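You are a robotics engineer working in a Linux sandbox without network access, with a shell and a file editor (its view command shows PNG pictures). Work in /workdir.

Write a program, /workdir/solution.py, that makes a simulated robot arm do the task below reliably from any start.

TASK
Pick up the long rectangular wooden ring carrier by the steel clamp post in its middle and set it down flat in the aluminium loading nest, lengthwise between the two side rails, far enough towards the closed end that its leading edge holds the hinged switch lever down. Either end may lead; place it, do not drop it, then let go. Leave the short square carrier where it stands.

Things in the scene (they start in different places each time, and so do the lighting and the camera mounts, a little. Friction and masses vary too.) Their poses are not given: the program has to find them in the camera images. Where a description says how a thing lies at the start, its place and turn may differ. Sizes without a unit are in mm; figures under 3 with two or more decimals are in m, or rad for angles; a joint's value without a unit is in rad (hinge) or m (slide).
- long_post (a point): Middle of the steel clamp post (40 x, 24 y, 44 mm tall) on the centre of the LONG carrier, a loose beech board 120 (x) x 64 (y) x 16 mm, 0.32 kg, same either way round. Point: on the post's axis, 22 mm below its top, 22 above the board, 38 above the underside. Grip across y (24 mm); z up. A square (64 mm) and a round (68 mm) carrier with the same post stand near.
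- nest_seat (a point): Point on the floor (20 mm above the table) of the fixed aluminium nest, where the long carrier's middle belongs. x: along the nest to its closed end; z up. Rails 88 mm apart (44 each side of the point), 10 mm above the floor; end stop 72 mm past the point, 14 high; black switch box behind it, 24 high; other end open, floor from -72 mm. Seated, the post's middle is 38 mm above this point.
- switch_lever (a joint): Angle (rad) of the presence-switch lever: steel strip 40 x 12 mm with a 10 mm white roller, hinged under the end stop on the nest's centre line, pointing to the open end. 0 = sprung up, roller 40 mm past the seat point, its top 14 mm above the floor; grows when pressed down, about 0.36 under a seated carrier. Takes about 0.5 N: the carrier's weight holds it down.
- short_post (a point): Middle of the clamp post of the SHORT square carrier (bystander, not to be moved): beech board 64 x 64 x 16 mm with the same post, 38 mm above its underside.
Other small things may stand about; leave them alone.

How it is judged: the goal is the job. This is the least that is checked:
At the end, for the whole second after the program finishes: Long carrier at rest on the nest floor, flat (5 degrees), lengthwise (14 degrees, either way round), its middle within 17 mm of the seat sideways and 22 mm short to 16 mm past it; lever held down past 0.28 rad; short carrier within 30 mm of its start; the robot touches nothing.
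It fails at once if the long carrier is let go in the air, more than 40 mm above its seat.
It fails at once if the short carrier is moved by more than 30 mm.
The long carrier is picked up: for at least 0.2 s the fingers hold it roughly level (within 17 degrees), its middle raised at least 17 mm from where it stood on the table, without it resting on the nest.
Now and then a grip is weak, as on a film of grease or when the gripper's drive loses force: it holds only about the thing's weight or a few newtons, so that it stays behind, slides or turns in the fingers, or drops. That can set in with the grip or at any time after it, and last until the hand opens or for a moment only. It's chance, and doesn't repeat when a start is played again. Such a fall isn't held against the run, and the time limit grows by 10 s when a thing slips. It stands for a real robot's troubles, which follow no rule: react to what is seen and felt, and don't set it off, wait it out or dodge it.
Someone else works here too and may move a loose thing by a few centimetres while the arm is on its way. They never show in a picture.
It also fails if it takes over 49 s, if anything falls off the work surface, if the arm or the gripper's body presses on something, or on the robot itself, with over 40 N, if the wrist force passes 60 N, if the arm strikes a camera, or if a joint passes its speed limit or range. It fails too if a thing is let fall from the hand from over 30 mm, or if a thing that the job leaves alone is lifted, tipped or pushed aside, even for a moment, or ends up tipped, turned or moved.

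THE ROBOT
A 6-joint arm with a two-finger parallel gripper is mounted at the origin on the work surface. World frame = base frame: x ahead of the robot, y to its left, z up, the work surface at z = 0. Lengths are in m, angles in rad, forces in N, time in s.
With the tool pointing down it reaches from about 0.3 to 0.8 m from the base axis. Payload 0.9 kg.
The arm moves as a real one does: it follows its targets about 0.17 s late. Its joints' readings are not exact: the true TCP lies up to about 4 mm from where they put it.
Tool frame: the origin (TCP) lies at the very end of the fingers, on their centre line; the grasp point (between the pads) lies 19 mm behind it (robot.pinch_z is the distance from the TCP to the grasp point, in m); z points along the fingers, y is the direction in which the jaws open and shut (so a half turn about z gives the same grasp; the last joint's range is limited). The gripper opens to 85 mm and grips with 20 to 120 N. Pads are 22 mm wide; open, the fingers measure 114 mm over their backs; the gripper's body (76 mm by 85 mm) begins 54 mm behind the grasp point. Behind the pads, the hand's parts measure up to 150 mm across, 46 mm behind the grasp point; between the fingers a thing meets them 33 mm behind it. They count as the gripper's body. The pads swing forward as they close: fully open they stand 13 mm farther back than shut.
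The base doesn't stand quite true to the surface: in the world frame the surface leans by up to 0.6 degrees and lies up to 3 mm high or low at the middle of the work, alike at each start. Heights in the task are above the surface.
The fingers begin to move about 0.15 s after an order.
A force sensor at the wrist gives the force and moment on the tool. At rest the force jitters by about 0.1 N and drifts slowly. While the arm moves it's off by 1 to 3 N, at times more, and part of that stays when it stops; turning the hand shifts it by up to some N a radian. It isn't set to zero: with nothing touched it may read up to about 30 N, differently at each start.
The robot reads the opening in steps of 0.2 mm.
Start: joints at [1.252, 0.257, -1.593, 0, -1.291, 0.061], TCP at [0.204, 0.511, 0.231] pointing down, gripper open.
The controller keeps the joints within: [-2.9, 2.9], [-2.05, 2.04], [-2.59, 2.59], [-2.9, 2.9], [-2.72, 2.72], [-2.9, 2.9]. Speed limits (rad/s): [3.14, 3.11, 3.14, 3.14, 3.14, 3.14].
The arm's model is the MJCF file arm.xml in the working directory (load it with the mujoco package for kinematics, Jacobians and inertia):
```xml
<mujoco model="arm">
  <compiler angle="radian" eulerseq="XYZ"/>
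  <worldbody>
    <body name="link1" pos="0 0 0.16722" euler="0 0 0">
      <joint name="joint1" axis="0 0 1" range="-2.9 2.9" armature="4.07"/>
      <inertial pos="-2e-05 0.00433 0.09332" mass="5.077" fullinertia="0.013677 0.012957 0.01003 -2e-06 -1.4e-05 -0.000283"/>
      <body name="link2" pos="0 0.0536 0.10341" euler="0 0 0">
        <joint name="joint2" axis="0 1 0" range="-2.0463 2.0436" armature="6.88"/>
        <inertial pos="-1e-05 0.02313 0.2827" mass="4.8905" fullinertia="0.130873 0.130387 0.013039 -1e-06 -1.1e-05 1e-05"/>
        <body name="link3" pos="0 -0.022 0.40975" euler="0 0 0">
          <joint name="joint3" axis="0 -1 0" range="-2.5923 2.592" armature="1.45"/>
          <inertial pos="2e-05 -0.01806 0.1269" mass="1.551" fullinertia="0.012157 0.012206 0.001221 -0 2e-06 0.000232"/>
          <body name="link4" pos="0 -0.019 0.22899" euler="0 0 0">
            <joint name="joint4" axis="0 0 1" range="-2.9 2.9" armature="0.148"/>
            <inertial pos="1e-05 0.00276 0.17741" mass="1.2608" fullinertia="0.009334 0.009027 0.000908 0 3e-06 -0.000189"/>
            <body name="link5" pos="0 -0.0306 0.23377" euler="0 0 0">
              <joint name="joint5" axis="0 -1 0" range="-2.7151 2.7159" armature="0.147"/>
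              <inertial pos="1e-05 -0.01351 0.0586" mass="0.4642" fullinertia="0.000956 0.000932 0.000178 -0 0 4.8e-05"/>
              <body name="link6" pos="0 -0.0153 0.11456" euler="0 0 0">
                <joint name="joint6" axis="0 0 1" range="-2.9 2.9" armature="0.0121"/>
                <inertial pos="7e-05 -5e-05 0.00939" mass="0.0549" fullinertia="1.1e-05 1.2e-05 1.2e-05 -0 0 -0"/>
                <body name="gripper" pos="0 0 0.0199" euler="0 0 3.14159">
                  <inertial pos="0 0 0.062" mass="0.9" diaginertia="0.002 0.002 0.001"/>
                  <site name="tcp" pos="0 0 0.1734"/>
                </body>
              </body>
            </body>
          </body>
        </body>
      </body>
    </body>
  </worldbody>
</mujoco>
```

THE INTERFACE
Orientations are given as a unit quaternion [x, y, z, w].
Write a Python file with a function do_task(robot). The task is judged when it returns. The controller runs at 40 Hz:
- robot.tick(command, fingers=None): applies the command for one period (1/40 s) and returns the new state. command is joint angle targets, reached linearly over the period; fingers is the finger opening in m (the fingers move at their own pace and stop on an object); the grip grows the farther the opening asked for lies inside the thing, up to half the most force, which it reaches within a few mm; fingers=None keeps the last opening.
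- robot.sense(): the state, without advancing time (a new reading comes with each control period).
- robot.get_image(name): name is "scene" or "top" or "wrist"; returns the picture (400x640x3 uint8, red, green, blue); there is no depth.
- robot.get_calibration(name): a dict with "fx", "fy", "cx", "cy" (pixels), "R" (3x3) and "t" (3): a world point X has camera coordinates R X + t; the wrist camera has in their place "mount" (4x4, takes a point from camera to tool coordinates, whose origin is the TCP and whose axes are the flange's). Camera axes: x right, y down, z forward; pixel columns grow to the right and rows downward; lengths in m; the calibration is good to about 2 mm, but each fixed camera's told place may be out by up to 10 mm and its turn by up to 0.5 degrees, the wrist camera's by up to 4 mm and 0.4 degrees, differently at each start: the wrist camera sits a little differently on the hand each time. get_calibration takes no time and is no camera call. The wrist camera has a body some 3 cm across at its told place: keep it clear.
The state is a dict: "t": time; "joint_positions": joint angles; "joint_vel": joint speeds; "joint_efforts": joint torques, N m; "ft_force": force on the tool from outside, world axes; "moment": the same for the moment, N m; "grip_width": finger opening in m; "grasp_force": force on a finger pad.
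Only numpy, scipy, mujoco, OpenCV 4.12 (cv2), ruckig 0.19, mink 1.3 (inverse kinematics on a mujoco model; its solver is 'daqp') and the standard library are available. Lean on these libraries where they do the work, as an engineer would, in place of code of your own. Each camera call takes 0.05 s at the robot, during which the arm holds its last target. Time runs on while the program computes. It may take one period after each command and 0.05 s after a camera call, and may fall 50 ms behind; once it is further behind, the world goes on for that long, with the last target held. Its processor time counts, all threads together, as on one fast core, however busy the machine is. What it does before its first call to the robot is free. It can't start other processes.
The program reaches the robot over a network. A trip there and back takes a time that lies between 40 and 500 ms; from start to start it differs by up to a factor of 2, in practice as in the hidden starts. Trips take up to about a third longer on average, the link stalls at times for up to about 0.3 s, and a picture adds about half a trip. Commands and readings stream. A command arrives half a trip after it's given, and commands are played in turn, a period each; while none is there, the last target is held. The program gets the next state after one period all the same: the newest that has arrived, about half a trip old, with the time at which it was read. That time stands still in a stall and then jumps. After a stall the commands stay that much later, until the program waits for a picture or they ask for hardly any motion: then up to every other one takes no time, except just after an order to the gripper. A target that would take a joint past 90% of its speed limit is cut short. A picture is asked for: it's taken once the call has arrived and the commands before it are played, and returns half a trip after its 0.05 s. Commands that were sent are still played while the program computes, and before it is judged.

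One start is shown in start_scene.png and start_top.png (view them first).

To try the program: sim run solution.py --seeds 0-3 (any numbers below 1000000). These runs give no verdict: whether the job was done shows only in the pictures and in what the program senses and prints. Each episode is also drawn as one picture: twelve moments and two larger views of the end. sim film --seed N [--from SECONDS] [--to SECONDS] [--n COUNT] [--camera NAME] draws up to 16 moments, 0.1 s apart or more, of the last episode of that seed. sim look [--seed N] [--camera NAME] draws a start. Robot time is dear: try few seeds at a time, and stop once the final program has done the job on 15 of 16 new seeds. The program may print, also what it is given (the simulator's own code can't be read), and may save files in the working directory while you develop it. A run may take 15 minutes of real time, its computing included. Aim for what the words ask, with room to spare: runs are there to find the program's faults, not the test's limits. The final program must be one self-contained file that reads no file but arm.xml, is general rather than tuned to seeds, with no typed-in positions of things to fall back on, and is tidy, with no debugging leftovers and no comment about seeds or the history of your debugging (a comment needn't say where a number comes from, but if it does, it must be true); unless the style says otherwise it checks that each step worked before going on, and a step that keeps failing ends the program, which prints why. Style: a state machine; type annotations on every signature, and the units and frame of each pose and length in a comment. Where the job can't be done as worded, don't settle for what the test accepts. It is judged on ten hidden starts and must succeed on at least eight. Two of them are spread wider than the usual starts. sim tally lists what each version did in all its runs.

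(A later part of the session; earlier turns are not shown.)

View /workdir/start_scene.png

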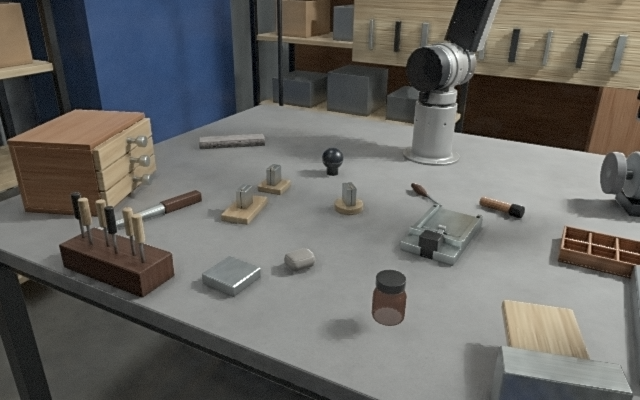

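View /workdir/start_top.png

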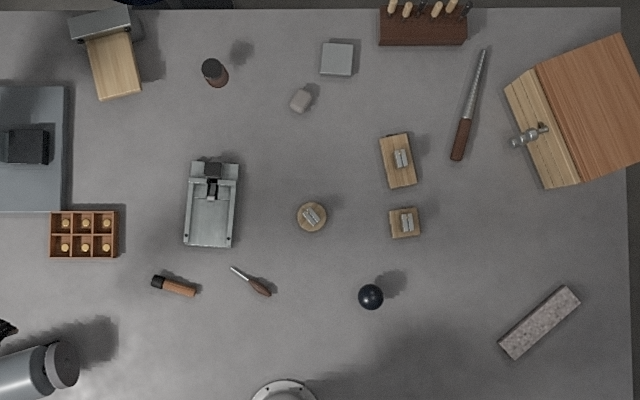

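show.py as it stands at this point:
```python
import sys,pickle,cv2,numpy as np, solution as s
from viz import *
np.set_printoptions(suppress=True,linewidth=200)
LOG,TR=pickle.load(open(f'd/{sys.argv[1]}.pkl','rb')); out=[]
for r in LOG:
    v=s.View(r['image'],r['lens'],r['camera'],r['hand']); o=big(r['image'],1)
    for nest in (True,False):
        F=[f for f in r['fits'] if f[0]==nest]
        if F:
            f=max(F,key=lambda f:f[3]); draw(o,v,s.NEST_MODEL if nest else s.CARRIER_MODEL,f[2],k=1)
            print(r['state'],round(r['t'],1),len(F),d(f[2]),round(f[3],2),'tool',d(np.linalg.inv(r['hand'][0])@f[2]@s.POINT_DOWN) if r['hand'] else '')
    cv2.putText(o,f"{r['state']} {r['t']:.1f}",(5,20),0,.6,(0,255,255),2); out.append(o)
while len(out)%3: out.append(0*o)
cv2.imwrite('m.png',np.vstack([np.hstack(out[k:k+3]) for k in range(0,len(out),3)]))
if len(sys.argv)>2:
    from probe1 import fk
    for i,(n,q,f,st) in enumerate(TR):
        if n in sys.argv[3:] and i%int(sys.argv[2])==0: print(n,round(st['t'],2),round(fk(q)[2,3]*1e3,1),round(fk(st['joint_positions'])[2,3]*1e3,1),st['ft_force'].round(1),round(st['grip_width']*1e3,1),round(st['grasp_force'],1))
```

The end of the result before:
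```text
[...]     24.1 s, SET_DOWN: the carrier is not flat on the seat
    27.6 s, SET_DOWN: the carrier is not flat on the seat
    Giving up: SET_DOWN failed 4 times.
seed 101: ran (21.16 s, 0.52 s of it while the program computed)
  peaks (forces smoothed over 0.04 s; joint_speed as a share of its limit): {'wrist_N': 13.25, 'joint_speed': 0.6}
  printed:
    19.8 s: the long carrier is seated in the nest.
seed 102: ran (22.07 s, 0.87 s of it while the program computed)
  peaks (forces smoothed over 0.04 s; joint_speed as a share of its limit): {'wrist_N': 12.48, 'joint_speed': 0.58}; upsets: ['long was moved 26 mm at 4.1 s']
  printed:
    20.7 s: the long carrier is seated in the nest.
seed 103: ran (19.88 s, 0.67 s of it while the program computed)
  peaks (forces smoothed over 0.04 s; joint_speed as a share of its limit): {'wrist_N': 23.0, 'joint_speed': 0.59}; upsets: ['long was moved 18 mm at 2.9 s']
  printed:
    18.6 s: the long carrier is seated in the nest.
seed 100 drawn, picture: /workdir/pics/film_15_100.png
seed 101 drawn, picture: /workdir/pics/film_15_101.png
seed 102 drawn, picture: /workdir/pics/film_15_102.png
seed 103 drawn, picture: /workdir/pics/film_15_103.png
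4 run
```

```bash
cd /workdir; cat solution.py hook.py > dbg.py; sim run dbg.py --seeds 100; python show.py $(ls -t d | head -1 | sed s/.pkl//) 6 set_down | head -70
```

View /workdir/m.png

```text
seed 100: ran (35.22 s, 0.53 s of it while the program computed)
  peaks (forces smoothed over 0.04 s; joint_speed as a share of its limit): {'wrist_N': 22.64, 'joint_speed': 0.48}
  printed:
    10.3 s, LIFT: the carrier slipped out of the fingers
    23.1 s, SET_DOWN: the carrier is not flat on the seat
    26.6 s, SET_DOWN: the carrier is not flat on the seat
    30.1 s, SET_DOWN: the carrier is not flat on the seat
    33.9 s, SET_DOWN: the carrier is not flat on the seat
    Giving up: SET_DOWN failed 4 times.
    survey@0.0 measure_nest@0.0 locate@3.1 approach@5.4 grasp@6.7 lift@8.9 locate@10.3 approach@11.4 grasp@12.6 lift@14.9 carry@16.2 align@19.1 set_down@19.6 align@23.1 set_down@23.6 align@26.6 set_down@27.1 align@30.1 set_down@30.6
    q [('surv', 2, 0.95), ('meas', 1, 0.48), ('loca', 2, 0.98), ('appr', 1, 0.97), ('gras', 1, 0.99), ('lift', 0, 0), ('loca', 1, 0.91), ('appr', 1, 0.96), ('gras', 1, 0.98), ('lift', 1, 0.97), ('alig', 1, 0.95), ('set_', 1, 0.99), ('alig', 1, 0.99), ('set_', 1, 0.99), ('alig', 1, 0.98), ('set_', 1, 0.99), ('alig', 1, 0.98), ('set_', 1, 0.98)]
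    nest [574.0, 304.5, 20.8, -18.3, 0.0, 0.0] held [2.4, 0.0, 30.9, 0.1, 3.8, -0.1] final in nest [3.8, 1.1, 9.2, 0.1, -1.3, 0.2]
    r_5740_3044
seed 100 drawn, picture: /workdir/pics/film_16_100.png
1 run
survey 0.1 1 [560.3 291.2  20.  -18.3  -0.    0. ] 0.89 tool 
survey 0.1 1 [ 543.5 -183.3   -0.4   52.5    0.    -0. ] 0.95 tool 
measure_nest 3.1 1 [574.  304.5  20.8 -18.3  -0.    0. ] 0.48 tool [-16.4 -16.1 130.4  -0.   -0.   -0.1]
locate 5.4 2 [ 546.5 -174.2   -0.5   52.3    0.8   -1.8] 0.98 tool [  8.6  -2.7 150.3   0.3  -0.8  -1.8]
approach 6.7 1 [ 546.1 -172.9   -2.    52.3   -0.6   -2. ] 0.97 tool [ 0.8 -1.5 77.1 -0.   0.6 -1.9]
grasp 8.2 1 [ 546.1 -172.5   -1.2   52.1   -0.5   -2. ] 0.99 tool [ 0.2 -0.3 25.4  0.1  0.5 -1.9]
locate 11.4 1 [ 543.2 -179.8   -3.7   59.8   -0.2   -1.4] 0.91 tool [ -7.1   2.1 153.2  -7.6   0.2  -1.4]
approach 12.6 1 [ 543.3 -179.3   -2.4   59.7   -0.3   -1.5] 0.96 tool [ 0.1 -0.5 74.5  0.1  0.3 -1.4]
grasp 14.2 1 [ 543.4 -179.1   -1.5   59.7   -0.2   -1.9] 0.98 tool [ 0.6 -0.3 25.3  0.   0.2 -1.9]
lift 16.2 1 [ 543.1 -178.9   70.5   59.3   -0.5   -0.2] 0.97 tool [ 0.6 -0.4 30.2  0.4  0.5 -0.2]
align 19.6 1 [574.2 303.9  74.5 -18.4  -1.    0.1] 0.95 tool [ 0.7 -0.1 31.3  0.5  1.5 -0.1]
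set_down 22.4 1 [577.7 305.   28.9 -18.   -2.4   0.2] 0.99 tool [ 2.4  0.  30.7  0.3  3.7 -0.1]
align 23.6 1 [576.7 305.3  53.7 -17.9  -1.5   0.2] 0.99 tool [ 1.7  0.  31.6  0.1  2.8 -0.1]
set_down 25.9 1 [577.3 305.2  30.7 -18.4  -0.6   0.2] 0.99 tool [ 2.1  0.  30.7  0.3  3.1 -0.1]
align 27.1 1 [576.8 305.4  53.4 -18.4  -0.5   0.2] 0.98 tool [ 1.8 -0.1 32.   0.2  3.  -0.1]
set_down 29.4 1 [576.9 305.   30.5 -18.2  -0.9   0.2] 0.99 tool [ 2.4  0.1 30.6  0.2  3.6 -0.1]
align 30.6 1 [576.1 305.4  53.6 -18.3  -0.1   0.2] 0.98 tool [ 1.8 -0.1 31.7  0.3  2.8 -0.1]
set_down 33.2 1 [578.  304.3  30.  -18.2  -1.3   0.2] 0.98 tool [ 2.4  0.  30.9  0.1  3.8 -0.1]
set_down 19.73 103.1 105.4 [ 12.9 -15.4 -10.9] 23.2 65.9
set_down 19.88 94.7 104.4 [ 12.8 -15.6 -10.3] 23.2 65.9
set_down 20.02 85.7 99.8 [ 12.8 -15.3 -10.5] 23.2 65.9
set_down 20.18 76.7 91.2 [ 12.2 -15.3 -11. ] 23.2 65.9
set_down 20.32 67.7 81.5 [ 12.2 -15.3 -11.1] 23.2 65.9
set_down 20.48 59.7 72.7 [ 12.5 -15.3 -11. ] 23.2 65.9
set_down 20.62 58.0 64.0 [ 12.5 -15.7 -11.4] 23.2 65.9
set_down 20.77 58.0 61.4 [  9.4 -15.7   9.5] 23.2 68.7
set_down 20.93 57.4 61.3 [  9.8 -15.3   9.1] 23.2 68.6
set_down 21.07 56.8 61.1 [  9.8 -14.5   9.5] 23.2 68.6
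set_down 21.23 56.2 60.9 [  9.3 -15.4  12.2] 23.2 69.1
set_down 21.38 55.6 60.6 [  9.1 -14.9  13.6] 23.2 69.4
set_down 21.52 55.0 60.3 [  6.8 -12.7  11. ] 23.2 69.0
set_down 21.68 55.2 59.6 [  7.2 -12.3  13.7] 23.2 69.4
set_down 21.82 58.9 59.5 [  9.6 -14.9  13.5] 23.2 69.4
set_down 21.98 60.0 59.5 [  9.6 -15.   13.5] 23.2 69.4
set_down 22.12 60.0 59.6 [ 12.4 -14.7  10.3] 23.2 69.0
set_down 22.27 60.0 59.7 [ 12.8 -14.4   9.2] 23.2 68.9
set_down 22.57 61.3 59.7 [ 12.9 -14.3   8.8] 23.2 68.8
set_down 22.73 69.0 59.8 [ 14.9 -14.7   5.7] 23.2 68.5
set_down 22.88 78.0 61.2 [ 12.6 -15.7 -11.3] 23.2 66.2
set_down 23.02 85.0 69.0 [ 12.7 -15.3 -11.4] 23.2 66.1
set_down 23.76 84.5 85.5 [ 12.7 -15.4 -11.2] 23.2 66.2
set_down 23.9 76.8 85.6 [ 12.8 -15.4 -11.2] 23.2 66.2
set_down 24.06 67.8 84.3 [ 13.  -15.3 -10.5] 23.2 66.2
set_down 24.21 59.9 74.6 [ 12.6 -15.6 -10.5] 23.2 66.2
set_down 24.36 58.4 64.4 [ 12.6 -15.9 -11.3] 23.2 66.1
set_down 24.51 58.4 61.6 [ 11.3 -16.   -2. ] 23.2 67.3
set_down 24.66 58.1 61.5 [ 10.8 -15.6   1. ] 23.2 67.7
set_down 24.81 57.5 61.4 [ 10.7 -15.7   2.2] 23.2 67.9
set_down 24.95 56.9 61.3 [ 10.6 -15.5   3.9] 23.2 68.1
set_down 25.1 56.5 61.2 [ 10.2 -15.4   5.7] 23.2 68.3
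set_down 25.26 58.4 61.1 [  9.8 -15.4   7.2] 23.2 68.5
set_down 25.41 61.2 61.2 [ 10.3 -16.    5.6] 23.2 68.4
set_down 25.56 61.2 61.3 [ 11.5 -15.7   2.2] 23.2 67.9
set_down 25.71 61.2 61.4 [ 12.6 -15.3  -0.2] 23.2 67.6
set_down 26.0 61.3 61.4 [ 13.  -15.1  -0.8] 23.2 67.6
set_down 26.15 65.8 61.5 [ 13.  -15.2  -0.9] 23.2 67.6
set_down 26.3 74.7 61.5 [ 14.2 -15.6  -3. ] 23.2 67.3
set_down 26.45 83.2 63.2 [ 12.7 -15.5 -12. ] 23.2 66.2
set_down 26.6 85.7 72.2 [ 13.2 -15.1 -11.5] 23.2 66.2
set_down 27.15 85.5 85.4 [ 12.8 -15.5 -11.2] 23.2 66.2
set_down 27.35 79.7 85.6 [ 12.7 -15.3 -11.2] 23.2 66.2
set_down 27.49 70.7 85.6 [ 12.4 -15.7 -11.1] 23.2 66.2
set_down 27.64 62.0 81.9 [ 13.3 -15.1 -10. ] 23.2 66.2
set_down 27.8 58.8 69.6 [ 12.4 -15.2 -11.1] 23.2 66.2
set_down 27.95 58.8 61.8 [  9.5 -15.1   1.5] 23.2 67.7
set_down 28.1 58.4 61.6 [ 10.1 -16.    3.2] 23.2 68.0
set_down 28.25 57.8 61.7 [ 10.2 -16.    2.5] 23.2 67.9
set_down 28.4 57.2 61.4 [ 10.  -15.5   5.6] 23.2 68.3
set_down 28.54 56.6 61.4 [  9.8 -15.5   7.6] 23.2 68.6
set_down 28.7 57.3 61.3 [  9.7 -15.6   9.8] 23.2 68.8
```

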